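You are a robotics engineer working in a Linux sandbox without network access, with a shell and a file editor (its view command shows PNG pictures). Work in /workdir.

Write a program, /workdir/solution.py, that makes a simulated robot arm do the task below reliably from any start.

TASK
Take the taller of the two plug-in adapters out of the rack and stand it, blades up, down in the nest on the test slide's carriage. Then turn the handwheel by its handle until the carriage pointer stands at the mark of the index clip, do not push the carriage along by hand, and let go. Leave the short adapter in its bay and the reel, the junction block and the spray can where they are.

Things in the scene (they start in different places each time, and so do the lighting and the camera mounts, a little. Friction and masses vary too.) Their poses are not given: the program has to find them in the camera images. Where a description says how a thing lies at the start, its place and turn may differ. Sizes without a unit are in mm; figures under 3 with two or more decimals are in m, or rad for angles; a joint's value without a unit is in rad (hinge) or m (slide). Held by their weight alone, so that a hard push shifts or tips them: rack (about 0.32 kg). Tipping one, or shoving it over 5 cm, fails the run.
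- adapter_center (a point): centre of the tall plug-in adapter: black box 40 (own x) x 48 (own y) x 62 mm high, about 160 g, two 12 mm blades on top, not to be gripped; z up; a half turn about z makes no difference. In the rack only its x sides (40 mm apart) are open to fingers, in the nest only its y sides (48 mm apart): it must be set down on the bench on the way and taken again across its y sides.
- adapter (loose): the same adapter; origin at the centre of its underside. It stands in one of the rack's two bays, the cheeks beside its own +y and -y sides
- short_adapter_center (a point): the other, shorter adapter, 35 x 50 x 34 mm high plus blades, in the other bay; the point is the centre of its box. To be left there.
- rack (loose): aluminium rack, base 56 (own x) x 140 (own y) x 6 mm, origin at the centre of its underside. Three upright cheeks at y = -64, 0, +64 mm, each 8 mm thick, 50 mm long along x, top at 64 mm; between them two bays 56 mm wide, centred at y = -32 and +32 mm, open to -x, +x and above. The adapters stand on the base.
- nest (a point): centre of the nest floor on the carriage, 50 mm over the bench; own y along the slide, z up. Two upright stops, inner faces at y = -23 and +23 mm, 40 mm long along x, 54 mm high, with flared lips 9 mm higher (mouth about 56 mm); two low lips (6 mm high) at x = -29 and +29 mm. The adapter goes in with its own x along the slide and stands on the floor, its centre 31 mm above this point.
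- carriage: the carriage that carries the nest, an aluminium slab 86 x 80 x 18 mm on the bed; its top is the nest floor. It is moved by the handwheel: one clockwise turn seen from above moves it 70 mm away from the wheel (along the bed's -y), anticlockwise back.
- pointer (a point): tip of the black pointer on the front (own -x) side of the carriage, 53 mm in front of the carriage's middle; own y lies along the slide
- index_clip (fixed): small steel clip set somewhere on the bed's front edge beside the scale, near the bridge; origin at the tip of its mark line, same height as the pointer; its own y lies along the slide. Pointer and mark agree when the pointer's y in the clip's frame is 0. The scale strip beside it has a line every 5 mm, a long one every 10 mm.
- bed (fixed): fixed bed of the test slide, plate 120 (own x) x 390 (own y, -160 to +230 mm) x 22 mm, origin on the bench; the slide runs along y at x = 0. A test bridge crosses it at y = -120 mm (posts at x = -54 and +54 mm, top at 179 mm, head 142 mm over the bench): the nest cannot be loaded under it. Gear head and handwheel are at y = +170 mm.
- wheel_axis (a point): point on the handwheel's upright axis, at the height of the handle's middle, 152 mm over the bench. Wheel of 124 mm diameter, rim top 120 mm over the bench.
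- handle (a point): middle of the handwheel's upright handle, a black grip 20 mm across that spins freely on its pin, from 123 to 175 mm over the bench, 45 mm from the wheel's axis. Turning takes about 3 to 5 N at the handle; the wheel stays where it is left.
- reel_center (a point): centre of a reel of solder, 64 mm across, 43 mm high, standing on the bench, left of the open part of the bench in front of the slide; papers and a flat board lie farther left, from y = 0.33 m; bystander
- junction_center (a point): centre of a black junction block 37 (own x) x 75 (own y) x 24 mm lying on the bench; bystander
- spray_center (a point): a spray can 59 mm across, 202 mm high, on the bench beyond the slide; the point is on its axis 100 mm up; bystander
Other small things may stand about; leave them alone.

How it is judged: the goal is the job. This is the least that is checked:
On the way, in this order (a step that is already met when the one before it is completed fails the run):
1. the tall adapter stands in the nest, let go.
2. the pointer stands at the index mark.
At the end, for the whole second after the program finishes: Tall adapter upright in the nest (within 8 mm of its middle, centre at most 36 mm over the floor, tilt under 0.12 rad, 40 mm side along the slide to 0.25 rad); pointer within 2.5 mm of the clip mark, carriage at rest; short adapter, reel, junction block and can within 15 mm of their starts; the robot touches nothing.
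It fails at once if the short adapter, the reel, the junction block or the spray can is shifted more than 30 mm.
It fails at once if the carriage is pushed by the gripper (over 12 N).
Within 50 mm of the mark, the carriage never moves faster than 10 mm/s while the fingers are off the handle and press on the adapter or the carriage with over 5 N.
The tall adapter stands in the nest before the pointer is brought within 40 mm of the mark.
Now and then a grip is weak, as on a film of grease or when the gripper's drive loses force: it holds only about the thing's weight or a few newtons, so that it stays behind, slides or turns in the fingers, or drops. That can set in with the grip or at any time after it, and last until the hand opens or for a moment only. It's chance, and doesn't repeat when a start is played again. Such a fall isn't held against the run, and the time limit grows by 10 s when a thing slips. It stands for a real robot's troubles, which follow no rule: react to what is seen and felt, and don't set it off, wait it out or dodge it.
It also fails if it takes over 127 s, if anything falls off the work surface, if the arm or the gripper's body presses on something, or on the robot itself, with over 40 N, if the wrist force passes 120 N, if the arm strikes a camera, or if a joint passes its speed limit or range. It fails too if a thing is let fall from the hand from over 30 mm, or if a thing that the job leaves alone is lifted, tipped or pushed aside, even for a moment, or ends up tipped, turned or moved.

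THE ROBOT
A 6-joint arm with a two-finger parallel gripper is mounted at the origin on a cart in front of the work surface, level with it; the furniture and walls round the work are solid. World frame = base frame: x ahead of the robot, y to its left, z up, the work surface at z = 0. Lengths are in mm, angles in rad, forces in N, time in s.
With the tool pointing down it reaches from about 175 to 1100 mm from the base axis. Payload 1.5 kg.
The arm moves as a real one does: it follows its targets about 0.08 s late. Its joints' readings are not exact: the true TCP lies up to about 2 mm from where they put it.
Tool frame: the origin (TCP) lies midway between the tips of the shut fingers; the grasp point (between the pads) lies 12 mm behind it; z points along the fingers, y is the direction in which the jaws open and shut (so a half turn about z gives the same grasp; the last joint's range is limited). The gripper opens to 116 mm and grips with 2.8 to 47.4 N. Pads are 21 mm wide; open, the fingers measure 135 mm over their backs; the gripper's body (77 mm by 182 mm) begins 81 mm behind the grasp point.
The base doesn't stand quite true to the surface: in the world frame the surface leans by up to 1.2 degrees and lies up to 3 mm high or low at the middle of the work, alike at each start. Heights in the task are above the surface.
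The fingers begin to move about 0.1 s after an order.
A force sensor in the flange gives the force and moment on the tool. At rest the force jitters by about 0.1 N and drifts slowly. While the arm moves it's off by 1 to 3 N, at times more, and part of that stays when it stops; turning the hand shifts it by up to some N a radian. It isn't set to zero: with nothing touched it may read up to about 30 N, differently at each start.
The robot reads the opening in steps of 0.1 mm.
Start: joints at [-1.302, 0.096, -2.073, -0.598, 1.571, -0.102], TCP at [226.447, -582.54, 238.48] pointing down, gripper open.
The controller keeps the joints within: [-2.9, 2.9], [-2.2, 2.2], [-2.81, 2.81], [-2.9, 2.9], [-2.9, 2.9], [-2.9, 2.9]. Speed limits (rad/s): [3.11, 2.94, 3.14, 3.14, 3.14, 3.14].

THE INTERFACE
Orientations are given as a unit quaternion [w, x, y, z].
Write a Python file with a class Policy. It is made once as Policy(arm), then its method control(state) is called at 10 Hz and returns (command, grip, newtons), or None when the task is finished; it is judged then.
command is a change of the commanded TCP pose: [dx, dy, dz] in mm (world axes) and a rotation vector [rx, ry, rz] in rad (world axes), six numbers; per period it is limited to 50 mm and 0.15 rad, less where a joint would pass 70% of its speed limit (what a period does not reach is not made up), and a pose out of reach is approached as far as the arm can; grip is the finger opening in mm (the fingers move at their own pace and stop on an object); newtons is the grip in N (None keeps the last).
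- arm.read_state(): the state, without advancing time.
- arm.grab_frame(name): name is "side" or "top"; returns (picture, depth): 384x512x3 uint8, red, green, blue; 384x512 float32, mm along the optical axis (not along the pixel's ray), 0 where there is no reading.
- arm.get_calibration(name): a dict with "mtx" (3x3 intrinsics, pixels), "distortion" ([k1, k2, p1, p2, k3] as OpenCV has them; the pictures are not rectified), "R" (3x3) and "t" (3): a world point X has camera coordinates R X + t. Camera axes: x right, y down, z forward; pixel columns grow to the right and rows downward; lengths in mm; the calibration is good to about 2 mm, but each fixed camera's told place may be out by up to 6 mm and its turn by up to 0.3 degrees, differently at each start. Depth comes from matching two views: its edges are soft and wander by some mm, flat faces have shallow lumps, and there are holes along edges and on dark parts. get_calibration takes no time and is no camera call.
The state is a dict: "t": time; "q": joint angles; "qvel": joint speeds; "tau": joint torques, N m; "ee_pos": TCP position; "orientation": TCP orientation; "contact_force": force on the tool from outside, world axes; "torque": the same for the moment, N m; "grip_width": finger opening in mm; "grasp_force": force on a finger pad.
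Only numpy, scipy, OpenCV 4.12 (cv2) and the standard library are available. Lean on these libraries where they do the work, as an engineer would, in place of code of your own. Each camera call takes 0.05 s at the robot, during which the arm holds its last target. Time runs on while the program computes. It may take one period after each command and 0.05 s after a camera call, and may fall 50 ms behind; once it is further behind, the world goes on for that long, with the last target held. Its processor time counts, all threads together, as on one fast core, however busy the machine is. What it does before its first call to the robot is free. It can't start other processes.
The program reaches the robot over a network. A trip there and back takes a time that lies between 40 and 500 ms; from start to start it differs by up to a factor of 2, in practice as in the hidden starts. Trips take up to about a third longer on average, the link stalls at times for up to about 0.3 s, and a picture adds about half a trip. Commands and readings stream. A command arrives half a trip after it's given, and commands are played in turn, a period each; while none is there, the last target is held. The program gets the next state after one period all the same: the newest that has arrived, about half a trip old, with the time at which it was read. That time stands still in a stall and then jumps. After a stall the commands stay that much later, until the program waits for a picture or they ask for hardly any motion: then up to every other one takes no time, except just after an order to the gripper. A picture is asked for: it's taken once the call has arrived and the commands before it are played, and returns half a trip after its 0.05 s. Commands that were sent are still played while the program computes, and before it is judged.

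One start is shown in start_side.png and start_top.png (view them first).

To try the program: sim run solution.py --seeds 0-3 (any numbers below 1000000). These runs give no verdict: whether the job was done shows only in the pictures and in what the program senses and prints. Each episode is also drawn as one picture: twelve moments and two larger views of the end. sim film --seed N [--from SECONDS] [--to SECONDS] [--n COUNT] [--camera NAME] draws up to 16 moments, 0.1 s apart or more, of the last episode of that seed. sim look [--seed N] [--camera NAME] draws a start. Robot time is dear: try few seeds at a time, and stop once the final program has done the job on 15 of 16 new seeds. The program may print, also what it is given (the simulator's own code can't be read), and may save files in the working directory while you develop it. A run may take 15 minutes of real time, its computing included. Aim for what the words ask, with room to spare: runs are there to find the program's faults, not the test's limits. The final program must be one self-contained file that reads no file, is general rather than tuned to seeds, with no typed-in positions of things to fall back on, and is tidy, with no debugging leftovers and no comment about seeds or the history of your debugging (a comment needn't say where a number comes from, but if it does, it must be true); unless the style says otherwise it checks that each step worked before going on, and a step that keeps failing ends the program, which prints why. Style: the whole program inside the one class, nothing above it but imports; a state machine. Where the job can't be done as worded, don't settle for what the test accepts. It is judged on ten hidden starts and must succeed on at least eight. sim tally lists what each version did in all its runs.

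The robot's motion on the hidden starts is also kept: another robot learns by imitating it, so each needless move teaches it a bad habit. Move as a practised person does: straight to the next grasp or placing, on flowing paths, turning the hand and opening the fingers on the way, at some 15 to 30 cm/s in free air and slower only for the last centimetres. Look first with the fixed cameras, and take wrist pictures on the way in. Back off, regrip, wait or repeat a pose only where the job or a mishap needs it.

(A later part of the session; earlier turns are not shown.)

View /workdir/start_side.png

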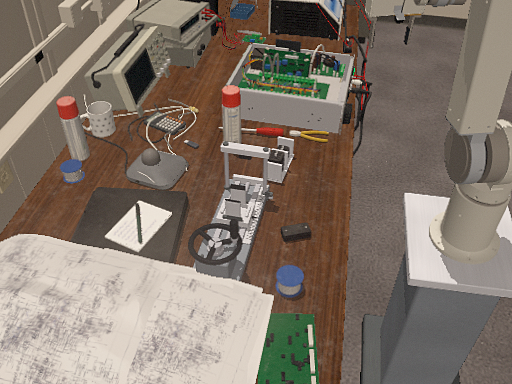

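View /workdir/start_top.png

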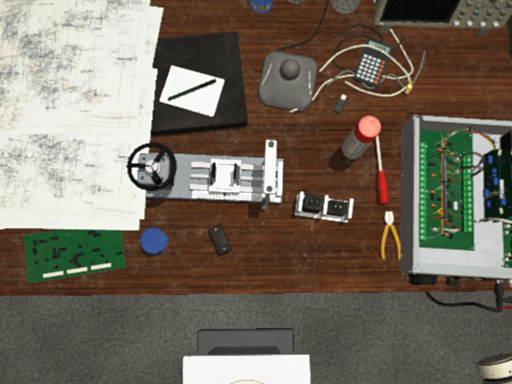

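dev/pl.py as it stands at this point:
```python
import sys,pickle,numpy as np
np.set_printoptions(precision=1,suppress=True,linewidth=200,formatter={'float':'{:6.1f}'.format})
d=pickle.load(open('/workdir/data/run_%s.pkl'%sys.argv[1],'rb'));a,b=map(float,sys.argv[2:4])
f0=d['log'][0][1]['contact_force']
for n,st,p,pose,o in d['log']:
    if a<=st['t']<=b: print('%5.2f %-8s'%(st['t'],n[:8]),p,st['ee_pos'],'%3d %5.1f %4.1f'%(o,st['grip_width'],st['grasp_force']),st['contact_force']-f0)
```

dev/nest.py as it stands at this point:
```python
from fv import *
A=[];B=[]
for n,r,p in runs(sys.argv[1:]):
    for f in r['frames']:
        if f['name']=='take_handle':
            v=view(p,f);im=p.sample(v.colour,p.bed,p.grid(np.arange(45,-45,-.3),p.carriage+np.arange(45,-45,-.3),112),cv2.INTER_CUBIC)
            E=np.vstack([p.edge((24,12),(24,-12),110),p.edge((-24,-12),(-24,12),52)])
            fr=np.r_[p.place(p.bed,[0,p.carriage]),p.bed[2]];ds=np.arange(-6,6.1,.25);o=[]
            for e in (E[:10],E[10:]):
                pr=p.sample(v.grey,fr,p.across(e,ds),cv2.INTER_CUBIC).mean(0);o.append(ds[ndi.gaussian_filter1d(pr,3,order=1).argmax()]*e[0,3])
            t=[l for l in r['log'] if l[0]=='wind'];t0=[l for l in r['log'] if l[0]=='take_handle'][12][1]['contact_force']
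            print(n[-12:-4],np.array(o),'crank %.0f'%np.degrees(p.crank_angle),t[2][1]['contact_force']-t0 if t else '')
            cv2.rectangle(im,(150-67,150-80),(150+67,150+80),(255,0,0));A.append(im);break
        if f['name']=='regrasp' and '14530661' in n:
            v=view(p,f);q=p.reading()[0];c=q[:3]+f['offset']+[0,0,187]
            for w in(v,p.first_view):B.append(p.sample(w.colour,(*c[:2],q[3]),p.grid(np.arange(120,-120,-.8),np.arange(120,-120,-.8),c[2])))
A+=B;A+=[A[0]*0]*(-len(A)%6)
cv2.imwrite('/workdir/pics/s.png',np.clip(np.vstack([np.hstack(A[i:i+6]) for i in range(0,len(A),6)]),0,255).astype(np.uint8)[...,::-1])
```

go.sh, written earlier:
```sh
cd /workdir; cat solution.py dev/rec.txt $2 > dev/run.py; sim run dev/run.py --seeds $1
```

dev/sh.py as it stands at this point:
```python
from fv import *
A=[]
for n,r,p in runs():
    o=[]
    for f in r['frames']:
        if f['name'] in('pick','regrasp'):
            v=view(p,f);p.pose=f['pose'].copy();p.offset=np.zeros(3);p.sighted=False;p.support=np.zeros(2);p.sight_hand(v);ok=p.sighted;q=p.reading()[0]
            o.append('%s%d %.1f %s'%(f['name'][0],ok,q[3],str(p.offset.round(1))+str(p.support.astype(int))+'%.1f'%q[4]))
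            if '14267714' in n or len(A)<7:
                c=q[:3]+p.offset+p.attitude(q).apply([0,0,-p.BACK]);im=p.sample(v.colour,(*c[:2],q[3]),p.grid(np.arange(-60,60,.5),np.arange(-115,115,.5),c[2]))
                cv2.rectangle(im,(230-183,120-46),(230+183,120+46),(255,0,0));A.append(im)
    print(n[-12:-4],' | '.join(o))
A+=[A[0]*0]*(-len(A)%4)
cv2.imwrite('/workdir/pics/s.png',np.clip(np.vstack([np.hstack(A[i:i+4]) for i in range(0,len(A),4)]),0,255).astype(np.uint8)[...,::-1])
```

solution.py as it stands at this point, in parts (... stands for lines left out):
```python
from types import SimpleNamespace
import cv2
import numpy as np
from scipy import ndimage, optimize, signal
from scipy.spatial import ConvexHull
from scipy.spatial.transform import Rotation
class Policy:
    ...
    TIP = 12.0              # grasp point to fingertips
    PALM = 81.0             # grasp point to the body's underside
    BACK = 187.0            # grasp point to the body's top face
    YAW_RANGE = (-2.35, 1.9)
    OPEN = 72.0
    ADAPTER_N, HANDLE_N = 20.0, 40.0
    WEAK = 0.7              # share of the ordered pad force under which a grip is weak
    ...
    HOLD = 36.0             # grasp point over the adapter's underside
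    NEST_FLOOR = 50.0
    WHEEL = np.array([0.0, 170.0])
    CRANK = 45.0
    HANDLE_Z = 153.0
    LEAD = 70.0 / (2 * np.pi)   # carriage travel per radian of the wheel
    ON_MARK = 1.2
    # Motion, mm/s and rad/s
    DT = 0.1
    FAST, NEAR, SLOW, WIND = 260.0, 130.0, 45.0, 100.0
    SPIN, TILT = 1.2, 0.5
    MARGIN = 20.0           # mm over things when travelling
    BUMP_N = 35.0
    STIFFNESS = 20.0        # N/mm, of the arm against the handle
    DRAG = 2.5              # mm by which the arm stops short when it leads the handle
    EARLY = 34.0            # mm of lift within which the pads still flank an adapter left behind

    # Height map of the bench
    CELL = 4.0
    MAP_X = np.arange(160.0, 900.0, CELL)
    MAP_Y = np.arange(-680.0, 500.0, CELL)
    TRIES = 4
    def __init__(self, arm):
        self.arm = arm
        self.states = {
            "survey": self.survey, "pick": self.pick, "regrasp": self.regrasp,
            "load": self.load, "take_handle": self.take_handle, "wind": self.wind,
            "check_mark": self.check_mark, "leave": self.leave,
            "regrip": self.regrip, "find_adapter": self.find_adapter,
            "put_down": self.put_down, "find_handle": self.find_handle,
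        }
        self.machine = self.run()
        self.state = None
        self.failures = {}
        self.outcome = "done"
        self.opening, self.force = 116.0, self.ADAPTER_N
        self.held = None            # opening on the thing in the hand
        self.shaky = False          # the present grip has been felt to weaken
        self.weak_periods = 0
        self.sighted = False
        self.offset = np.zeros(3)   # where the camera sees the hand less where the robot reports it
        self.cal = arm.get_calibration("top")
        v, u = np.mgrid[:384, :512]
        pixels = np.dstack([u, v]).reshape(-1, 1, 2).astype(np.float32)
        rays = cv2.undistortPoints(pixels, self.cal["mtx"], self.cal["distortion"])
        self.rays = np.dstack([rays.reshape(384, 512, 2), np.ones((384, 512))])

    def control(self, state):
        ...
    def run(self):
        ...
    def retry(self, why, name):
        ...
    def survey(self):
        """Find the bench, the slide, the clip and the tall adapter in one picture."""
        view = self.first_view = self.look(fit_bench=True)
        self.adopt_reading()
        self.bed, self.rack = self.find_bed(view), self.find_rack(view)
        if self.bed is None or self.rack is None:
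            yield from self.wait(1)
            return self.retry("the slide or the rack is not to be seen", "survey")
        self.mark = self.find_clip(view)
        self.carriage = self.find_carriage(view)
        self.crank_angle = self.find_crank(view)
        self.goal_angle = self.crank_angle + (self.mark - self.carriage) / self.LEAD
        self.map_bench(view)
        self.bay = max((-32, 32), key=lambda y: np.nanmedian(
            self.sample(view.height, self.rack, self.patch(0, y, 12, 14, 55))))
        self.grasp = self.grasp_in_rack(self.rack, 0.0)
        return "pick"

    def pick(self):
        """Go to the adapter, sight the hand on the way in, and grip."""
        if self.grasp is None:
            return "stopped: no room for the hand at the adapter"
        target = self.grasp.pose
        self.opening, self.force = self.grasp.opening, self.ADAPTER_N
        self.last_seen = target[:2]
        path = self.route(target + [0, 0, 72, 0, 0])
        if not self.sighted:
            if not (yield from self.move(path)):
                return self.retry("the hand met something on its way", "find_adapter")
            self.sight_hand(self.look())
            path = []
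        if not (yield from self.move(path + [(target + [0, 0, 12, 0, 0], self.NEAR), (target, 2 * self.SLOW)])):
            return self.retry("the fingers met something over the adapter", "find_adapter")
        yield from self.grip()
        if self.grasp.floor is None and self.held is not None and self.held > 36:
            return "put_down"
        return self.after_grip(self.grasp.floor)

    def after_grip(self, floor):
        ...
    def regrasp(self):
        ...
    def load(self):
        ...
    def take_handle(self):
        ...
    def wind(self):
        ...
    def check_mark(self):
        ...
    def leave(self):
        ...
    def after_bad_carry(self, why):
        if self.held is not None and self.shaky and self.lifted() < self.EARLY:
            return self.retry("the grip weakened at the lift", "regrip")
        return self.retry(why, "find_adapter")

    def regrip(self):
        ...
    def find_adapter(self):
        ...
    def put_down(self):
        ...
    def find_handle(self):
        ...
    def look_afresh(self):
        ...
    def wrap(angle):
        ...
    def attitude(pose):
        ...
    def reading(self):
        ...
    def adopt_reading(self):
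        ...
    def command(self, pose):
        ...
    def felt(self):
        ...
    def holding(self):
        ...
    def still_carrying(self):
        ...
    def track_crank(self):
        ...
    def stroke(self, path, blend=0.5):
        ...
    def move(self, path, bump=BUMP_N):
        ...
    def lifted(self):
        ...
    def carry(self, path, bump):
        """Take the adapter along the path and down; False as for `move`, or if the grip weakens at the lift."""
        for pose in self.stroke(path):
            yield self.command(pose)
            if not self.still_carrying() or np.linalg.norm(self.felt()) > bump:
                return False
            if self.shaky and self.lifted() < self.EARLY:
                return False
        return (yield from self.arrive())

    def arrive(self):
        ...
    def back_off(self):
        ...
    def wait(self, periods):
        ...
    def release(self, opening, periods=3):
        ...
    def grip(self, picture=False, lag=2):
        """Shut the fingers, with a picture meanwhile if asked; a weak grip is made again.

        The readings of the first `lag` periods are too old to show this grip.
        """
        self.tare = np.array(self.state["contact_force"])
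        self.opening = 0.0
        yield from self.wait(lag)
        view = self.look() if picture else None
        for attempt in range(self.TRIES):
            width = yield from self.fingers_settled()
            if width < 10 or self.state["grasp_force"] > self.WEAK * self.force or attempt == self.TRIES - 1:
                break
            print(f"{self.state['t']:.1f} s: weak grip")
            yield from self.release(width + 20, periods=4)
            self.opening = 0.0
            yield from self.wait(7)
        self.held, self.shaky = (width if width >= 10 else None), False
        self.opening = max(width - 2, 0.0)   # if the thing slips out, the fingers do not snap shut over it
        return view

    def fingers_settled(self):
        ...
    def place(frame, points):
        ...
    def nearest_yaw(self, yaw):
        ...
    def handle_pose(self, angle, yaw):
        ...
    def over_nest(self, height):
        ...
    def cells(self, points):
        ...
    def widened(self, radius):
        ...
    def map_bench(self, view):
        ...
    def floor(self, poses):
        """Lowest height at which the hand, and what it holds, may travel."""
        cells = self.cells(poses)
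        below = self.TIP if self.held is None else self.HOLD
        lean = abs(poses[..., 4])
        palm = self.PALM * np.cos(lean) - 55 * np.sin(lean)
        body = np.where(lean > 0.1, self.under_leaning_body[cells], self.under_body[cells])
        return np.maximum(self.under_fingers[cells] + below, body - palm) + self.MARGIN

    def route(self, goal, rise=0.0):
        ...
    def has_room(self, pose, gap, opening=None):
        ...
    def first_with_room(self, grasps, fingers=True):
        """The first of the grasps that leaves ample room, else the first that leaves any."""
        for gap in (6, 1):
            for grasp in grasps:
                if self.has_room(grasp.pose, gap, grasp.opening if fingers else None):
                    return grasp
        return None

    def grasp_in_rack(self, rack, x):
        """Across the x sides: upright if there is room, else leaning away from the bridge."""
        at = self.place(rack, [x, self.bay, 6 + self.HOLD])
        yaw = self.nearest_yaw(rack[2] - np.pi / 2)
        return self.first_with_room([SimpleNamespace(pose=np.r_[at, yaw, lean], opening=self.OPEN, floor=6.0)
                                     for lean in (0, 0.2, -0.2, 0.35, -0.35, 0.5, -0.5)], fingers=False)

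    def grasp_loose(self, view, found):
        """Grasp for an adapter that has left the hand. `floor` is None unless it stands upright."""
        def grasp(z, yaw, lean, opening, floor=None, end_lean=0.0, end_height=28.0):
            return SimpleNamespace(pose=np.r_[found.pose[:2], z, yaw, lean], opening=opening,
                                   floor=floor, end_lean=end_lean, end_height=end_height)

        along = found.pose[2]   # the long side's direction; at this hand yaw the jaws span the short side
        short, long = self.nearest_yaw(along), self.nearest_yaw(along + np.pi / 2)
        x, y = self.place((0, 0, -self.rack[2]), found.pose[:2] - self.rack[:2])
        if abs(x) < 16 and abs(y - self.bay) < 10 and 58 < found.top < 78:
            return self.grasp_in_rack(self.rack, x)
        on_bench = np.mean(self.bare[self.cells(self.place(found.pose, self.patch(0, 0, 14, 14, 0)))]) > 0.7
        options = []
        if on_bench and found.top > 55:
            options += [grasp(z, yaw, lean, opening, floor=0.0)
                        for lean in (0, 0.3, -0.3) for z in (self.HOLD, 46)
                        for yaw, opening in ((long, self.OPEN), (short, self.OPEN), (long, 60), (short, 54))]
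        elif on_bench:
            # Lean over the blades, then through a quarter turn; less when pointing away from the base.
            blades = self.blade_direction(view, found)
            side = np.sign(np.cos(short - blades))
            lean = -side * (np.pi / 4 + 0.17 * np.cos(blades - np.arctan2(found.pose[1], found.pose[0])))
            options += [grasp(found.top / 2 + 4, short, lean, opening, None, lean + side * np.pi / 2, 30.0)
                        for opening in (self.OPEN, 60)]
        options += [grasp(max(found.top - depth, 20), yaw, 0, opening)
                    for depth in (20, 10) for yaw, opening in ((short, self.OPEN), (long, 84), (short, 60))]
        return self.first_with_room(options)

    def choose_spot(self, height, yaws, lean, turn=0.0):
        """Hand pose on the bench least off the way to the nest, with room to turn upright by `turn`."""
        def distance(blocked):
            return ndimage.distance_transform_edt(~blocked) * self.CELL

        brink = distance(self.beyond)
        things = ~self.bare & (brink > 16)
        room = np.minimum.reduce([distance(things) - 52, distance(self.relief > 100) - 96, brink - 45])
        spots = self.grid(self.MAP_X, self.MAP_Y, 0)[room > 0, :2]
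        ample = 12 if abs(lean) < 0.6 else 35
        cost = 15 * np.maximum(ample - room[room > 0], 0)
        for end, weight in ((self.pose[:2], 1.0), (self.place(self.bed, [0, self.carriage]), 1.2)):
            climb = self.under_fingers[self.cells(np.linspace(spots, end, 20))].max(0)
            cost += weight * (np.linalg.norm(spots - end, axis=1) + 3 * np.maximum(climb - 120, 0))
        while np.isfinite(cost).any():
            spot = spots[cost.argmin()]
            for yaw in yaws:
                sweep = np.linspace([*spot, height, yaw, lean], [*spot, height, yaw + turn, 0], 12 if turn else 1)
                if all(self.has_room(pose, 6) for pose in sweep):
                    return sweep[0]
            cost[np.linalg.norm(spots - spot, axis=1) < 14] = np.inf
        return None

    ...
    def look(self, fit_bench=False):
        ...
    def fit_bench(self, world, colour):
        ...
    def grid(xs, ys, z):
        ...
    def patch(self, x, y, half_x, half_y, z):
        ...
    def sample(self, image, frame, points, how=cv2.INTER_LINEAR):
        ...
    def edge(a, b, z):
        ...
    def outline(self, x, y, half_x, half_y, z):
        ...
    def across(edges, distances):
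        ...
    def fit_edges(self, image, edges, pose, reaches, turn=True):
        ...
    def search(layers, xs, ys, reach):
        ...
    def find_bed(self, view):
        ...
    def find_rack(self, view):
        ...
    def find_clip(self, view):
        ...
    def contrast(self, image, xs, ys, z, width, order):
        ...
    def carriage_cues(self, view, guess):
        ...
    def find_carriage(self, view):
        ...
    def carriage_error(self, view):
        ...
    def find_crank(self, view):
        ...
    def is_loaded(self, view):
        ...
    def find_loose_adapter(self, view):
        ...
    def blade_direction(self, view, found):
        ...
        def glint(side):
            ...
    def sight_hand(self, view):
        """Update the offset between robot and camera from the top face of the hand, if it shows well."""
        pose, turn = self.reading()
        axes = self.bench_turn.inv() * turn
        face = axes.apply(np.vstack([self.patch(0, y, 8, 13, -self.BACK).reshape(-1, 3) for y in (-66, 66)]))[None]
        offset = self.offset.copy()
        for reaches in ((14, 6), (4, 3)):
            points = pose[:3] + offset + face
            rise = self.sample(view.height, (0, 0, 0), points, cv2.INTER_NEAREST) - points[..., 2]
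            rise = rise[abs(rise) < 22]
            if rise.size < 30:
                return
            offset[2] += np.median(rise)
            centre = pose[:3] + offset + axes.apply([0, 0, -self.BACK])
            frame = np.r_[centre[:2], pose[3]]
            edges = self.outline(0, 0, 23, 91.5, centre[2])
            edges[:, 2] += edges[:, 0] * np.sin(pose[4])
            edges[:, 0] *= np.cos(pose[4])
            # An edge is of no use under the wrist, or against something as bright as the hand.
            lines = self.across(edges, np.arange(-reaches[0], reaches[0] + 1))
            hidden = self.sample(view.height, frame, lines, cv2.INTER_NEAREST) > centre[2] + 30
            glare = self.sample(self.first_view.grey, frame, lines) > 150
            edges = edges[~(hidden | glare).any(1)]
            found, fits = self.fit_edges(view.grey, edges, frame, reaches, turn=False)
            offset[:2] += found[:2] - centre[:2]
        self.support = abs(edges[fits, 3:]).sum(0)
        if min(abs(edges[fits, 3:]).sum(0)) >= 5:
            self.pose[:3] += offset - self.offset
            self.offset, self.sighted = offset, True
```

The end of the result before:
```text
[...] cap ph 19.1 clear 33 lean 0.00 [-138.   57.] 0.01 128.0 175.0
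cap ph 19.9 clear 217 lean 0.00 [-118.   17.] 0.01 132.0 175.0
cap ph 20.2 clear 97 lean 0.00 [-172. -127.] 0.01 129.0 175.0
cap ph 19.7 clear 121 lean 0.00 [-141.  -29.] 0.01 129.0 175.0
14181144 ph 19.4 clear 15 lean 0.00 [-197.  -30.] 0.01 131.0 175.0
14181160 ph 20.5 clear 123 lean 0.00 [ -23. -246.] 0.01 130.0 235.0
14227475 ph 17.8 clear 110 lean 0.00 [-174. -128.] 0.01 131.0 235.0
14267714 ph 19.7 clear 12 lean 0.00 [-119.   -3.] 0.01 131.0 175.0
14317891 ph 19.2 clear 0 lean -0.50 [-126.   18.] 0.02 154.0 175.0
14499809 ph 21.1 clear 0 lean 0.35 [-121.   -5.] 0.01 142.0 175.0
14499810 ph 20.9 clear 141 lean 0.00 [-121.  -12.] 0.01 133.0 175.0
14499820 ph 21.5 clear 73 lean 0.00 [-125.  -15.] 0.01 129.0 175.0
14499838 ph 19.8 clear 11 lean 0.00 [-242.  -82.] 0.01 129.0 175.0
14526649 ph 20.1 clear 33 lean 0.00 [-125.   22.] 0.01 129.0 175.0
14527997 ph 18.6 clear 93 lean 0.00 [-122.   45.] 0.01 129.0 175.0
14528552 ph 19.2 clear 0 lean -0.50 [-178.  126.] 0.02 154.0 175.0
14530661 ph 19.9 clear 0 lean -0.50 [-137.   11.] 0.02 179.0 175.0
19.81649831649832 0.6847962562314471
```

```bash
cd /workdir; python3 - <<'E'
s=open('solution.py').read()
def rep(a,b):
    global s
    assert s.count(a)==1,(s.count(a),a)
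    s=s.replace(a,b)
rep("        self.support = abs(edges[fits, 3:]).sum(0)\n        if min(abs(edges[fits, 3:]).sum(0)) >= 5:","        on_sides, on_ends = abs(edges[fits, 3:]).sum(0)\n        if on_sides >= 25 and on_ends >= 9:")
rep('''        at = self.place(rack, [x, self.bay, 6 + self.HOLD])
        yaw = self.nearest_yaw(rack[2] - np.pi / 2)
        return self.first_with_room([SimpleNamespace(pose=np.r_[at, yaw, lean], opening=self.OPEN, floor=6.0)
                                     for lean in (0, 0.2, -0.2, 0.35, -0.35, 0.5, -0.5)], fingers=False)
''','''        at, yaw = self.place(self.rack, [x, self.bay]), self.nearest_yaw(self.rack[2] - np.pi / 2)
        # The steeper the lean, the higher the grip, so that the fingers stay clear of the cheeks.
        ways = ((0, self.HOLD), (0.2, self.HOLD), (0.35, self.HOLD), (0.5, 40), (0.65, 46))
        grasps = [SimpleNamespace(pose=np.r_[at, 6 + hold, yaw, side * lean], opening=self.OPEN, floor=6.0)
                  for lean, hold in ways for side in (1, -1)]
        return self.first_with_room(grasps, fingers=False)
''')
rep("def grasp_in_rack(self, rack, x):","def grasp_in_rack(self, x=0.0):")
rep("self.grasp_in_rack(self.rack, 0.0)","self.grasp_in_rack()")
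rep("self.grasp_in_rack(self.rack, x)","self.grasp_in_rack(x)")
rep("below = self.TIP if self.held is None else self.HOLD","below = self.TIP if self.held is None else max(self.hold, self.HOLD)")
rep("        self.shaky = False          #","        self.hold = self.HOLD\n        self.shaky = False          #")
rep("ample = 12 if abs(lean) < 0.6 else 35","ample = 12 if turn else 25")
open('solution.py','w').write(s)
E
sed -i "s/+str(p.support.astype(int))//" dev/sh.py; for s in 25 36-37; do bash dev/go.sh $s | grep -v drawn; done
```

```text
seed 25: ran (28.97 s, 0.23 s of it while the program computed)
  peaks (forces smoothed over 0.04 s; joint_speed as a share of its limit): {'wrist_N': 37.8, 'joint_speed': 0.34}
  printed:
    0.0>survey 0.4>pick id 14751235 [off True [-2.8 -1.4 -2. ] ] 5.6>regrasp [off True [-2.7 -1.3 -1.2] ] 13.4>load 16.6>take_handle 19.4>wind 25.2>check_mark 26.1>leave 27.3 s: done, pointer +1.0 mm from the mark
1 run
seed 36: ran (30.97 s, 0.22 s of it while the program computed)
  peaks (forces smoothed over 0.04 s; joint_speed as a share of its limit): {'wrist_N': 31.75, 'joint_speed': 0.35}
  printed:
    0.0>survey 0.3>pick id 14785904 [off True [-2.5 -4.  -2.2] ] 5.2>regrasp 5.5 s: the grip weakened at the lift
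    5.5>regrip 7.3>regrasp 7.6 s: the grip weakened at the lift
    7.6>regrip 9.4>regrasp [off True [-2.6 -2.3 -0.9] ] 16.4>load 19.6>take_handle 22.4>wind 27.6>check_mark 28.2>leave 29.4 s: done, pointer -0.8 mm from the mark
seed 37: ran (29.07 s, 0.23 s of it while the program computed)
  peaks (forces smoothed over 0.04 s; joint_speed as a share of its limit): {'wrist_N': 58.51, 'joint_speed': 0.33}
  printed:
    0.0>survey 0.4>pick id 14785854 [off True [ 5.6  0.5 -6.8] ] 6.2>regrasp [off True [ 6.3  1.7 -0.8] ] 14.4>load 17.6>take_handle 20.3>wind 25.2>check_mark 26.2>leave 27.4 s: done, pointer -1.0 mm from the mark
2 run
```

```bash
cd /workdir; python3 dev/pl.py 14785854 4 15 | awk 'NR%2'; python3 dev/pl.py 14785904 5 10 | awk 'NR%2'; cd dev; python3 nest.py 14751235 14785904 14785854; cp ../pics/s.png ../pics/t.png; python3 cue.py 2>/dev/null | tail -n 3; cd ..; sim film --seed 37 --from 4.5 --to 15 --n 12
```

View /workdir/pics/t.png

```text
 4.24 pick     [ 546.2 -207.8  105.1] [ 547.2 -207.4  111.7]  72  72.0  0.0 [  -0.4   -0.2   -1.6]
 4.46 pick     [ 543.7 -207.9   84.1] [ 547.2 -207.4  110.9]  72  72.0  0.0 [  -0.3   -0.4   -1.2]
 4.68 pick     [ 541.1 -208.0   59.6] [ 547.2 -207.4  110.7]  72  72.0  0.0 [  -0.2   -0.3   -1.3]
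 4.86 pick     [ 540.4 -208.0   46.2] [ 547.2 -207.8  109.1]  72  72.0  0.0 [  -0.3   -0.4   -0.7]
 5.08 pick     [ 540.3 -208.0   44.8] [ 544.5 -208.5   89.2]  72  72.0  0.0 [   0.3   -0.2   -1.6]
 5.26 pick     [ 540.3 -208.0   44.8] [ 541.2 -208.7   65.7]   0  72.0  0.0 [  -0.3   -0.6   -1.5]
 5.48 pick     [ 540.3 -208.0   44.8] [ 539.5 -208.7   46.2]   0  72.0  0.0 [   0.2   -0.0   -1.7]
 5.62 pick     [ 540.3 -208.0   44.8] [ 540.1 -208.7   45.0]   0  72.0  0.0 [   0.1   -0.6   -1.3]
 5.88 pick     [ 540.3 -208.0   44.8] [ 540.3 -208.6   45.1]   0  58.8  0.0 [   0.1   -0.3   -1.3]
 6.02 pick     [ 540.3 -208.0   44.8] [ 540.3 -208.6   45.1]   0  40.6  0.1 [  -0.4   -1.2   -1.3]
 6.23 regrasp  [ 540.3 -208.0   45.5] [ 540.3 -208.6   45.1]  37  39.9 20.0 [  -0.1   -0.2   -1.4]
 6.48 regrasp  [ 540.5 -208.0   58.5] [ 540.3 -208.6   45.1]  37  39.9 20.0 [   0.4    0.1   -1.4]
 6.68 regrasp  [ 540.9 -208.1   83.8] [ 540.3 -208.6   45.1]  37  39.9 20.0 [  -0.1   -0.4   -0.9]
 6.88 regrasp  [ 541.2 -208.3  109.8] [ 541.9 -208.9   48.9]  37  39.9 20.0 [  -0.6   -0.2   -3.3]
 7.05 regrasp  [ 541.6 -208.4  135.8] [ 543.9 -209.5   63.0]  37  39.9 20.0 [   1.0   -0.9   -4.2]
 7.28 regrasp  [ 541.9 -208.4  161.7] [ 544.2 -209.6   94.5]  37  39.9 20.0 [  -0.6   -0.6   -2.9]
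 7.43 regrasp  [ 542.1 -200.7  181.6] [ 544.7 -209.7  113.8]  37  39.9 20.0 [   0.3    0.8   -2.7]
 7.62 regrasp  [ 541.6 -172.2  185.0] [ 543.8 -209.4  133.3]  37  39.9 20.0 [  -0.1   -0.3   -3.7]
 7.78 regrasp  [ 540.8 -138.6  181.3] [ 544.2 -209.6  154.9]  37  39.9 20.0 [   0.2   -0.7   -3.6]
 8.06 regrasp  [ 539.5 -104.7  174.9] [ 544.7 -203.3  185.6]  37  39.9 20.0 [   0.8   -1.9   -3.3]
 8.27 regrasp  [ 537.9  -70.7  168.3] [ 543.1 -175.6  188.5]  37  39.9 20.0 [  -1.6   -2.4   -3.5]
 8.47 regrasp  [ 536.2  -42.8  158.3] [ 542.3 -140.2  186.7]  37  39.9 20.0 [  -0.7   -3.5   -2.9]
 8.68 regrasp  [ 535.5  -36.2  136.0] [ 541.6 -102.0  179.3]  37  39.9 20.0 [   0.5   -3.6   -2.8]
 8.88 regrasp  [ 535.1  -36.1  110.0] [ 539.9  -67.8  172.3]  37  39.9 20.0 [   1.4   -5.3   -2.4]
 9.08 regrasp  [ 534.8  -36.0   84.0] [ 538.7  -43.1  162.7]  37  39.9 20.0 [   2.5   -5.2   -2.1]
 9.28 regrasp  [ 534.5  -35.9   60.0] [ 535.0  -36.1  137.7]  37  39.9 20.0 [   2.8   -5.4   -2.4]
 9.40 regrasp  [ 534.3  -35.8   46.5] [ 532.9  -35.3  120.6]  37  39.9 20.0 [   1.8   -5.4   -3.1]
 9.67 regrasp  [ 534.2  -35.8   39.5] [ 533.1  -35.3   86.2]  37  39.9 20.0 [   2.1   -5.3   -3.4]
 9.80 regrasp  [ 534.2  -35.8   38.1] [ 532.9  -35.3   69.4]  37  39.9 20.0 [   1.3   -5.2   -2.7]
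10.03 regrasp  [ 534.2  -35.8   38.1] [ 533.1  -35.3   50.4]  37  39.9 20.0 [   1.7   -5.4   -2.8]
10.20 regrasp  [ 534.2  -35.8   38.1] [ 534.1  -36.0   42.9]  84  39.9 20.0 [   2.3   -5.1   -2.8]
11.18 regrasp  [ 534.1  -36.0   37.7] [ 534.1  -36.2   38.7]  84  79.7  0.0 [   2.0   -4.9   -1.5]
11.38 regrasp  [ 533.5  -37.0   36.0] [ 534.7  -36.4   38.9]  84  83.9  0.0 [   2.1   -4.8   -1.7]
11.56 regrasp  [ 532.6  -37.9   34.0] [ 534.7  -36.6   38.9]  84  84.1  0.0 [   2.2   -5.2   -1.6]
11.80 regrasp  [ 531.6  -38.6   32.1] [ 533.2  -40.7   35.5]  84  84.1  0.0 [   2.0   -4.5   -1.1]
11.90 regrasp  [ 530.5  -38.9   30.2] [ 533.0  -40.7   34.5]  84  84.1  0.0 [   2.3   -4.3   -1.8]
12.18 regrasp  [ 529.4  -39.0   28.4] [ 530.9  -40.6   31.9]  84  84.1  0.0 [   0.7   -3.8   -1.5]
12.35 regrasp  [ 528.5  -38.7   26.6] [ 530.6  -40.8   30.9]  84  84.1  0.0 [   0.0   -3.1   -1.8]
12.50 regrasp  [ 527.7  -38.3   24.9] [ 529.9  -40.9   29.6]  84  84.1  0.0 [  -0.1   -3.0   -0.7]
12.81 regrasp  [ 527.1  -37.6   23.2] [ 528.4  -41.1   26.9]  84  84.1  0.0 [  -0.6   -1.8   -0.9]
12.96 regrasp  [ 526.8  -36.9   21.8] [ 527.9  -40.0   25.7]  84  84.1  0.0 [  -0.5   -1.2   -0.7]
13.18 regrasp  [ 526.7  -36.6   21.3] [ 527.3  -37.1   23.8]  84  84.1  0.0 [   0.2   -1.4    0.0]
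13.33 regrasp  [ 526.7  -36.6   21.3] [ 527.0  -36.6   22.5]   0  84.1  0.0 [  -0.1   -0.6   -0.5]
13.59 regrasp  [ 526.7  -36.6   21.3] [ 526.8  -36.3   20.8]   0  84.1  0.0 [   0.4    0.9    0.1]
13.81 regrasp  [ 526.7  -36.6   21.3] [ 526.2  -36.4   20.3]   0  84.1  0.0 [   0.4    1.1    0.3]
13.96 regrasp  [ 526.7  -36.6   21.3] [ 526.5  -36.5   21.3]   0  81.1  0.0 [   0.5    1.3    0.1]
14.13 regrasp  [ 526.7  -36.6   21.3] [ 526.9  -36.8   21.9]   0  60.1  0.0 [   0.3    1.1   -0.2]
14.37 load     [ 526.7  -36.6   22.1] [ 526.8  -37.0   22.0]  45  47.9 20.0 [   0.6    1.4   -0.6]
14.58 load     [ 529.1  -36.4   36.5] [ 526.8  -37.1   22.0]  45  47.9 20.0 [   0.2    1.3   -0.7]
14.80 load     [ 548.1  -34.0   73.0] [ 526.8  -37.1   22.0]  45  47.9 20.0 [   0.6    1.1    0.9]
14.97 load     [ 581.0  -29.7  112.3] [ 526.4  -37.0   22.5]  45  47.9 20.0 [   0.4    0.9   -1.7]
 5.05 pick     [ 432.5 -166.3   39.6] [ 432.6 -166.6   40.2]   0  40.0 19.9 [  -0.8    1.1   -0.6]
 5.26 regrasp  [ 432.6 -166.3   44.4] [ 432.6 -166.6   40.2]  38  40.0 19.9 [  -0.9    1.0   -0.6]
 5.48 regrip   [ 432.8 -166.3   52.8] [ 432.6 -166.6   40.2]  38  39.9 11.4 [  -0.9    0.8   -1.4]
 5.68 regrip   [ 432.6 -166.3   45.3] [ 432.6 -166.6   40.2]  38  39.9 20.0 [  -1.1    1.1   -1.2]
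 5.88 regrip   [ 432.5 -166.3   39.7] [ 431.0 -165.3   47.9]  38  39.9 20.0 [  -1.0    1.8   -3.6]
 6.08 regrip   [ 432.5 -166.3   39.6] [ 431.8 -166.0   53.4]  60  39.9 20.0 [  -0.9    1.5   -2.6]
 6.29 regrip   [ 432.5 -166.3   39.6] [ 432.2 -166.3   44.1]  60  39.9 20.0 [  -0.5    1.5   -2.7]
 6.49 regrip   [ 432.5 -166.3   39.6] [ 432.4 -166.4   40.2]   0  42.7  0.0 [  -0.7    1.3    0.3]
 6.69 regrip   [ 432.5 -166.3   39.6] [ 432.4 -166.4   40.1]   0  59.3  0.0 [  -1.2    1.3   -0.8]
 6.88 regrip   [ 432.5 -166.3   39.6] [ 432.7 -166.6   40.2]   0  57.8  0.0 [  -0.7    1.3   -0.7]
 7.10 regrip   [ 432.5 -166.3   39.6] [ 432.6 -166.6   40.2]   0  39.9 20.0 [  -0.9    1.3   -1.5]
 7.29 regrasp  [ 432.5 -166.3   40.4] [ 432.6 -166.6   40.2]  37  39.9 20.0 [  -1.0    1.5   -1.3]
 7.50 regrasp  [ 432.8 -166.3   53.4] [ 432.6 -166.6   40.2]  37  39.9 14.4 [  -1.2    1.4   -1.0]
 7.69 regrip   [ 432.7 -166.3   50.1] [ 432.6 -166.6   40.2]  37  39.9 20.0 [  -1.0    1.6   -0.7]
 7.88 regrip   [ 432.5 -166.3   41.2] [ 431.0 -165.6   47.2]  37  39.9 20.0 [  -1.3    1.8   -4.0]
 8.10 regrip   [ 432.5 -166.3   39.6] [ 433.2 -167.3   54.1]  37  39.9 20.0 [  -0.6    1.4   -2.4]
 8.27 regrip   [ 432.5 -166.3   39.6] [ 433.8 -167.7   46.3]  59  39.9 20.0 [  -0.4    1.7   -2.6]
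 8.49 regrip   [ 432.5 -166.3   39.6] [ 433.8 -167.7   41.0]  59  39.9 20.0 [  -0.4    1.3   -2.7]
 8.70 regrip   [ 432.5 -166.3   39.6] [ 434.0 -167.9   41.1]   0  55.0  0.0 [  -0.8    1.2   -0.8]
 8.88 regrip   [ 432.5 -166.3   39.6] [ 433.9 -167.8   41.0]   0  59.8  0.0 [  -0.6    0.9   -1.0]
 9.08 regrip   [ 432.5 -166.3   39.6] [ 432.6 -166.8   40.2]   0  46.7  0.0 [  -1.0    1.2   -1.3]
 9.29 regrip   [ 432.5 -166.3   39.6] [ 432.7 -166.8   40.2]   0  39.9 20.0 [  -0.7    1.6   -0.7]
 9.50 regrasp  [ 432.6 -166.3   44.4] [ 432.7 -166.7   40.2]  37  39.9 20.0 [  -0.9    1.6   -0.8]
 9.69 regrasp  [ 433.1 -166.3   65.6] [ 432.7 -166.7   40.2]  37  39.9 20.0 [  -0.9    1.5   -0.8]
 9.88 regrasp  [ 433.7 -166.3   91.6] [ 433.1 -167.1   41.8]  37  39.9 20.0 [  -0.3    0.6   -3.6]
14751235 [0.   0.25] crank 340 [1.6 1.3 0. ]
14785854 [2.   2.25] crank 320 [-2.33  2.14  5.77]
14785904 [0.25 2.  ] crank 318 [-3.62 -1.85  4.1 ]
14751235.pkl mark -114.8 ph 19.2 spokes 0.63 [ 0.5  2.  -0.5  0.5 34. ] [-2.64  3.79  1.15]
14785854.pkl mark -95.6 ph 19.9 spokes -0.61 [-1.75 -0.5  -4.   -1.25 33.75] [-0.14 -0.98  0.74]
14785904.pkl mark -105.4 ph 19.2 spokes 0.20 [-0.75 -2.75 -1.   -1.5  35.  ] [-0.52 -0.14  0.38]
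picture: /workdir/pics/part_2_37.png
```

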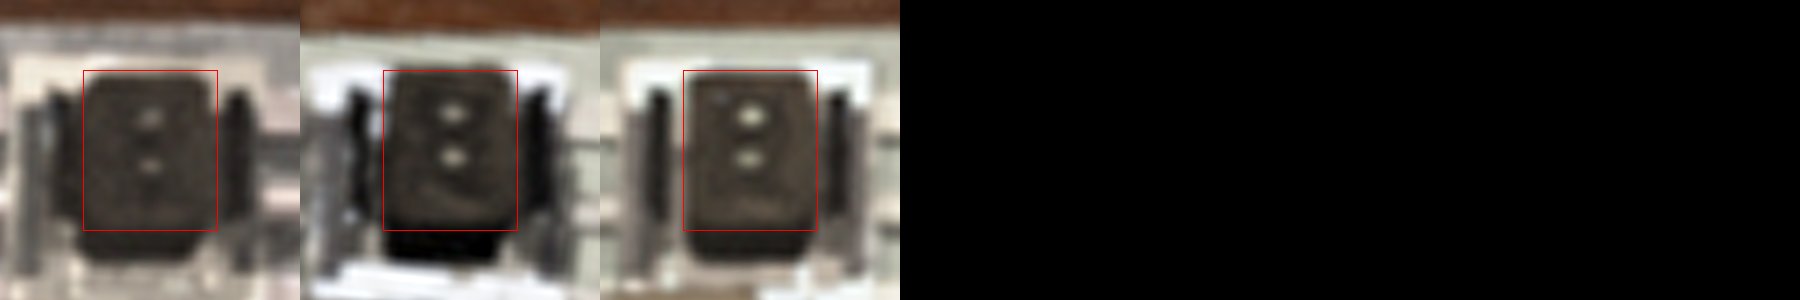

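```bash
cd /workdir; python3 - <<'E'
s=open('solution.py').read()
def rep(a,b):
    global s
    assert s.count(a)==1,(s.count(a),a)
    s=s.replace(a,b)
rep("            if self.shaky and self.lifted() < self.EARLY:","            if self.weak_periods > 1 and self.lifted() < self.EARLY:")
rep("if self.held is not None and self.shaky and self.lifted()","if self.held is not None and self.weak_periods > 1 and self.lifted()")
rep("self.held, self.shaky = (width if width >= 10 else None), False","self.held = width if width >= 10 else None\n        self.shaky, self.weak_periods = False, 0")
rep("DRAG = 2.5","DRAG = 2.0")
open('solution.py','w').write(s)
E
cat > dev/lay.txt <<'E'

P2=Policy
class Policy(P2):
    staged=False
    def regrasp(s):
        if s.staged: return (yield from Base.regrasp(s))
        s.staged=True
        k=MODE
        if k[0]=='lay':
            down=np.array([*k[1],s.hold-1,k[2],0.])
            yield from s.move(s.route(down+[0,0,16,0,0])+[(down,45)])
            yield from s.arrive(); yield from s.release(84)
            p=down.copy();p[3]+=k[4];p[4]=.785*k[3];p[2]=32
            yield from s.move([(p,130)]);yield from s.grip()
            q=p+[0,0,30,0,0];r=q.copy();r[4]*=-1;t=r.copy();t[2]=23
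            yield from s.move([(q,100),(r,100),(t,50)],bump=60);yield from s.arrive();yield from s.release(84)
            print('laid',t.round(2))
        else:
            down=np.r_[s.place(s.bed,[*k[1],k[2]+s.hold]),s.bed[2]+k[3],0]
            yield from s.move(s.route(down+[0,0,16,0,0])+[(down,45)])
            yield from s.arrive(); yield from s.release(70,6)
        return 'find_adapter'
    def grasp_loose(s,v,f):
        g=Base.grasp_loose(s,v,f);print('found',f.pose.round(2),f.top,g and (g.pose.round(2),g.floor));return g
E
r(){ (cat dev/lay.txt; echo "MODE=$2") > dev/tmp.txt; bash dev/go.sh $1 dev/tmp.txt; }
r 24 "('lay',(392,-112),0.7,-1,-1.571)"; r 0 "('at',(-68,-55),24,0.0)";  r 2 "('at',(12,-68),36,-1.3)"
```

```text
seed 24: ran (58.36 s, 0.25 s of it while the program computed)
  peaks (forces smoothed over 0.04 s; joint_speed as a share of its limit): {'wrist_N': 50.15, 'joint_speed': 0.46}
  printed:
    0.0>survey 0.3>pick id 14875501 [off True [-4.7  8.3 -0.3] ] 5.2>regrasp laid [ 392.   -112.     23.     -0.87    0.78]
    17.2>find_adapter found [ 392.01 -112.09    2.27] 37.892365 (array([ 392.01, -112.09,   22.95,   -0.87,    0.64]), None)
    20.9>pick 24.1>put_down 26.2 s: the adapter had to be put down afresh
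    26.2>find_adapter found [385.71 -98.44   2.23] 40.349144 (array([385.71, -98.44,  24.17,  -0.91,   0.65]), None)
    28.7>pick 31.9>put_down 37.3 s: the adapter had to be put down afresh
    37.3>find_adapter found [396.16 -90.19   1.15] 61.13191 (array([396.16, -90.19,  36.  ,  -0.42,   0.  ]), 0.0)
    41.3>pick 43.9>load 47.5>take_handle 50.3>wind 54.8>check_mark 55.6>leave 56.8 s: done, pointer +0.0 mm from the mark
seed 24 drawn, picture: /workdir/pics/film_43_24.png
1 run
seed 0: stopped at 8.75 s: the force at the wrist passed 120 N (8.75 s, 0.28 s of it while the program computed)
  peaks (forces smoothed over 0.04 s; joint_speed as a share of its limit): {'wrist_N': 122.05, 'joint_speed': 0.26}
  printed:
    0.0>survey 0.3>pick id 14937449 [off True [3.1 0.2 5.6] ] 5.3>regrasp 
seed 0 drawn, picture: /workdir/pics/film_44_0.png
1 run
seed 2: stopped at 9.20 s: the arm or the gripper's body pressed on something with over 40 N (gripper body/arm wrist3 on bed_c9) (9.2 s, 0.26 s of it while the program computed)
  peaks (forces smoothed over 0.04 s; joint_speed as a share of its limit): {'wrist_N': 39.84, 'joint_speed': 0.22}
  printed:
    0.0>survey 0.3>pick id 14950777 [off True [5.  0.5 5.9] ] 5.4>regrasp 
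seed 2 drawn, picture: /workdir/pics/film_45_2.png
1 run
```

```bash
cd /workdir; python3 dev/pl.py 14875501 23.5 27.5; r(){ (cat dev/lay.txt; echo "MODE=$2") > dev/tmp.txt; bash dev/go.sh $1 dev/tmp.txt; }
r 2 "('at',(-67,-58),25,-1.571)";  r 2 "('at',(12,-62),36,-1.571)"
```

```text
23.50 pick     [ 401.5 -125.9   18.6] [ 398.1 -125.2   22.2]   0  72.0  0.0 [  -0.9   -0.1   -1.4]
23.62 pick     [ 401.5 -125.9   18.6] [ 399.3 -125.5   19.1]   0  72.0  0.0 [  -0.6   -0.2   -0.9]
23.73 pick     [ 401.5 -125.9   18.6] [ 400.6 -126.0   19.5]   0  72.0  0.0 [  -0.2    0.0   -1.0]
23.83 pick     [ 401.5 -125.9   18.6] [ 401.0 -126.1   19.6]   0  65.8  0.0 [  -0.5    0.0   -1.0]
23.96 pick     [ 401.5 -125.9   18.6] [ 401.4 -126.2   19.7]   0  50.4  0.0 [  -0.6    0.1   -0.9]
24.06 pick     [ 401.5 -125.9   18.6] [ 401.5 -126.3   19.7]   0  47.9 19.9 [  -0.8    0.0   -2.3]
24.12 put_down [ 401.5 -125.9   19.4] [ 401.6 -126.3   19.7]  45  47.9 19.9 [  -0.7    0.1   -2.7]
24.24 put_down [ 401.6 -125.9   23.4] [ 401.7 -126.3   19.7]  45  47.9 19.9 [  -0.7    0.0   -3.0]
24.34 put_down [ 401.8 -125.9   32.4] [ 401.8 -126.3   19.7]  45  47.9 19.9 [  -0.4    0.0   -2.9]
24.44 put_down [ 402.0 -125.9   44.6] [ 401.8 -126.3   19.7]  45  47.9 19.9 [  -0.8    0.4   -3.1]
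24.55 put_down [ 402.2 -125.9   56.5] [ 401.8 -126.3   19.7]  45  47.9 19.9 [  -0.7    0.2   -3.0]
24.66 put_down [ 402.3 -125.8   64.8] [ 402.3 -126.5   20.5]  45  47.9 19.9 [  -0.9    0.0   -3.0]
24.75 put_down [ 402.3 -125.4   68.3] [ 404.0 -126.9   23.9]  45  47.9 19.9 [  -0.5   -0.5   -4.2]
24.82 put_down [ 402.3 -124.9   69.0] [ 404.7 -127.1   30.7]  45  47.9 19.9 [   0.1   -0.4   -3.5]
24.93 put_down [ 402.2 -124.4   69.3] [ 404.8 -127.1   44.3]  45  47.9 19.9 [  -0.8   -0.6   -4.5]
24.98 put_down [ 402.1 -123.8   69.6] [ 404.9 -127.2   50.8]  45  47.9 19.9 [  -0.9   -0.3   -3.4]
25.14 put_down [ 402.0 -123.3   69.9] [ 405.8 -124.9   65.2]  45  47.9 19.9 [  -1.0    0.1   -2.8]
25.25 put_down [ 401.9 -122.7   70.2] [ 405.9 -124.2   68.9]  45  47.9 19.9 [  -0.9    0.0   -3.3]
25.34 put_down [ 401.8 -122.2   70.5] [ 405.9 -124.0   70.0]  45  47.9 19.9 [  -0.5   -0.3   -4.4]
25.45 put_down [ 401.7 -121.6   70.9] [ 405.8 -123.8   70.7]  45  47.9 19.9 [  -0.6   -0.5   -3.5]
25.55 put_down [ 401.6 -121.0   71.4] [ 404.1 -122.8   70.6]  45  47.9 19.9 [   0.2   -0.9   -3.1]
25.63 put_down [ 401.4 -120.4   71.8] [ 401.3 -121.5   69.8]  45  47.9 19.9 [  -0.5   -0.1   -2.4]
25.73 put_down [ 401.3 -119.8   72.3] [ 400.1 -120.5   69.6]  45  47.9 19.9 [  -0.1   -0.2   -2.0]
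25.82 put_down [ 401.2 -119.3   72.8] [ 400.2 -120.1   70.0]  45  47.9 19.9 [  -0.3   -0.0   -2.3]
25.95 put_down [ 401.1 -118.7   73.3] [ 400.3 -119.4   70.6]  45  47.9 20.0 [  -0.4   -0.0   -2.1]
26.05 put_down [ 401.0 -118.1   73.9] [ 400.2 -118.8   70.9]  45  47.8 20.0 [  -0.8   -0.9   -2.0]
26.12 put_down [ 400.8 -117.5   74.5] [ 400.1 -118.4   71.1]  45  47.1  4.7 [  -0.3   -0.7   -0.8]
26.22 find_ada [ 400.8 -117.5   74.5] [ 400.4 -118.0   71.9]  84  46.1  0.0 [  -0.6   -0.9   -0.7]
26.32 find_ada [ 400.8 -117.5   74.5] [ 400.4 -117.5   72.4]  84  46.0  0.0 [  -0.6   -1.2   -0.4]
26.43 find_ada [ 400.9 -117.5   75.3] [ 400.2 -116.8   72.8]  84  46.0  0.0 [  -0.1   -0.9   -0.1]
26.52 find_ada [ 400.9 -117.5   79.3] [ 400.1 -116.2   73.3]  84  46.0  0.0 [  -0.6   -0.3   -0.3]
26.63 find_ada [ 401.1 -117.5   88.3] [ 400.9 -116.6   74.5]  84  46.0  0.0 [  -0.3   -0.3   -0.5]
26.74 find_ada [ 401.3 -117.6  100.5] [ 402.4 -117.4   75.5]  84  53.1  0.0 [   0.2   -0.4   -0.3]
26.84 find_ada [ 401.5 -117.8  113.4] [ 401.6 -117.1   75.2]  84  65.5  0.0 [  -0.1   -0.8   -0.2]
26.95 find_ada [ 401.7 -121.2  125.2] [ 400.7 -117.1   76.1]  84  79.3  0.0 [   0.4   -0.4    0.0]
27.01 find_ada [ 401.8 -132.9  134.0] [ 399.8 -116.9   77.9]  84  82.6  0.0 [   0.2   -0.2   -0.3]
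27.15 find_ada [ 401.7 -153.9  139.5] [ 398.5 -116.5   89.3]  84  83.9  0.0 [  -0.1   -0.7   -0.5]
27.24 find_ada [ 401.5 -179.3  143.5] [ 399.4 -117.0  101.3]  84  83.9  0.0 [   0.4   -0.2    0.1]
27.32 find_ada [ 401.3 -205.1  147.3] [ 400.1 -117.5  111.6]  84  84.1  0.0 [   0.6    0.3    0.2]
27.44 find_ada [ 401.1 -231.0  151.1] [ 401.2 -122.4  127.1]  84  84.1  0.0 [  -0.6    0.6   -0.1]
seed 2: ran (45.52 s, 0.28 s of it while the program computed)
  peaks (forces smoothed over 0.04 s; joint_speed as a share of its limit): {'wrist_N': 62.76, 'joint_speed': 0.52}
  printed:
    0.0>survey 0.3>pick id 14978023 [off True [4.8 0.7 7. ] ] 5.4>regrasp 9.2>find_adapter found [463.83  21.08   2.96] 37.572388 (array([ 4.6383e+02,  2.1080e+01,  2.2790e+01, -1.9000e-01,  6.2000e-01]), None)
    12.3>pick 16.4>put_down 23.6 s: the adapter had to be put down afresh
    23.6>find_adapter found [420.45 134.22   3.01] 60.925316 (array([420.45, 134.22,  36.  ,  -1.7 ,   0.  ]), 0.0)
    28.3>pick 31.0>load 34.3>take_handle 36.9>wind 41.8>check_mark 42.6>leave 43.8 s: done, pointer -0.5 mm from the mark
seed 2 drawn, picture: /workdir/pics/film_46_2.png
1 run
seed 2: ran (14.47 s, 0.27 s of it while the program computed)
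  peaks (forces smoothed over 0.04 s; joint_speed as a share of its limit): {'wrist_N': 2.68, 'joint_speed': 0.22}
  printed:
    0.0>survey 0.3>pick id 15018115 [off True [4.9 0.7 6.4] ] 5.4>regrasp 9.8>find_adapter found [589.5   10.07   2.02] 89.12677 None
    13.0>pick 13.0 s: stopped: no room for the hand at the adapter
seed 2 drawn, picture: /workdir/pics/film_47_2.png
1 run
```

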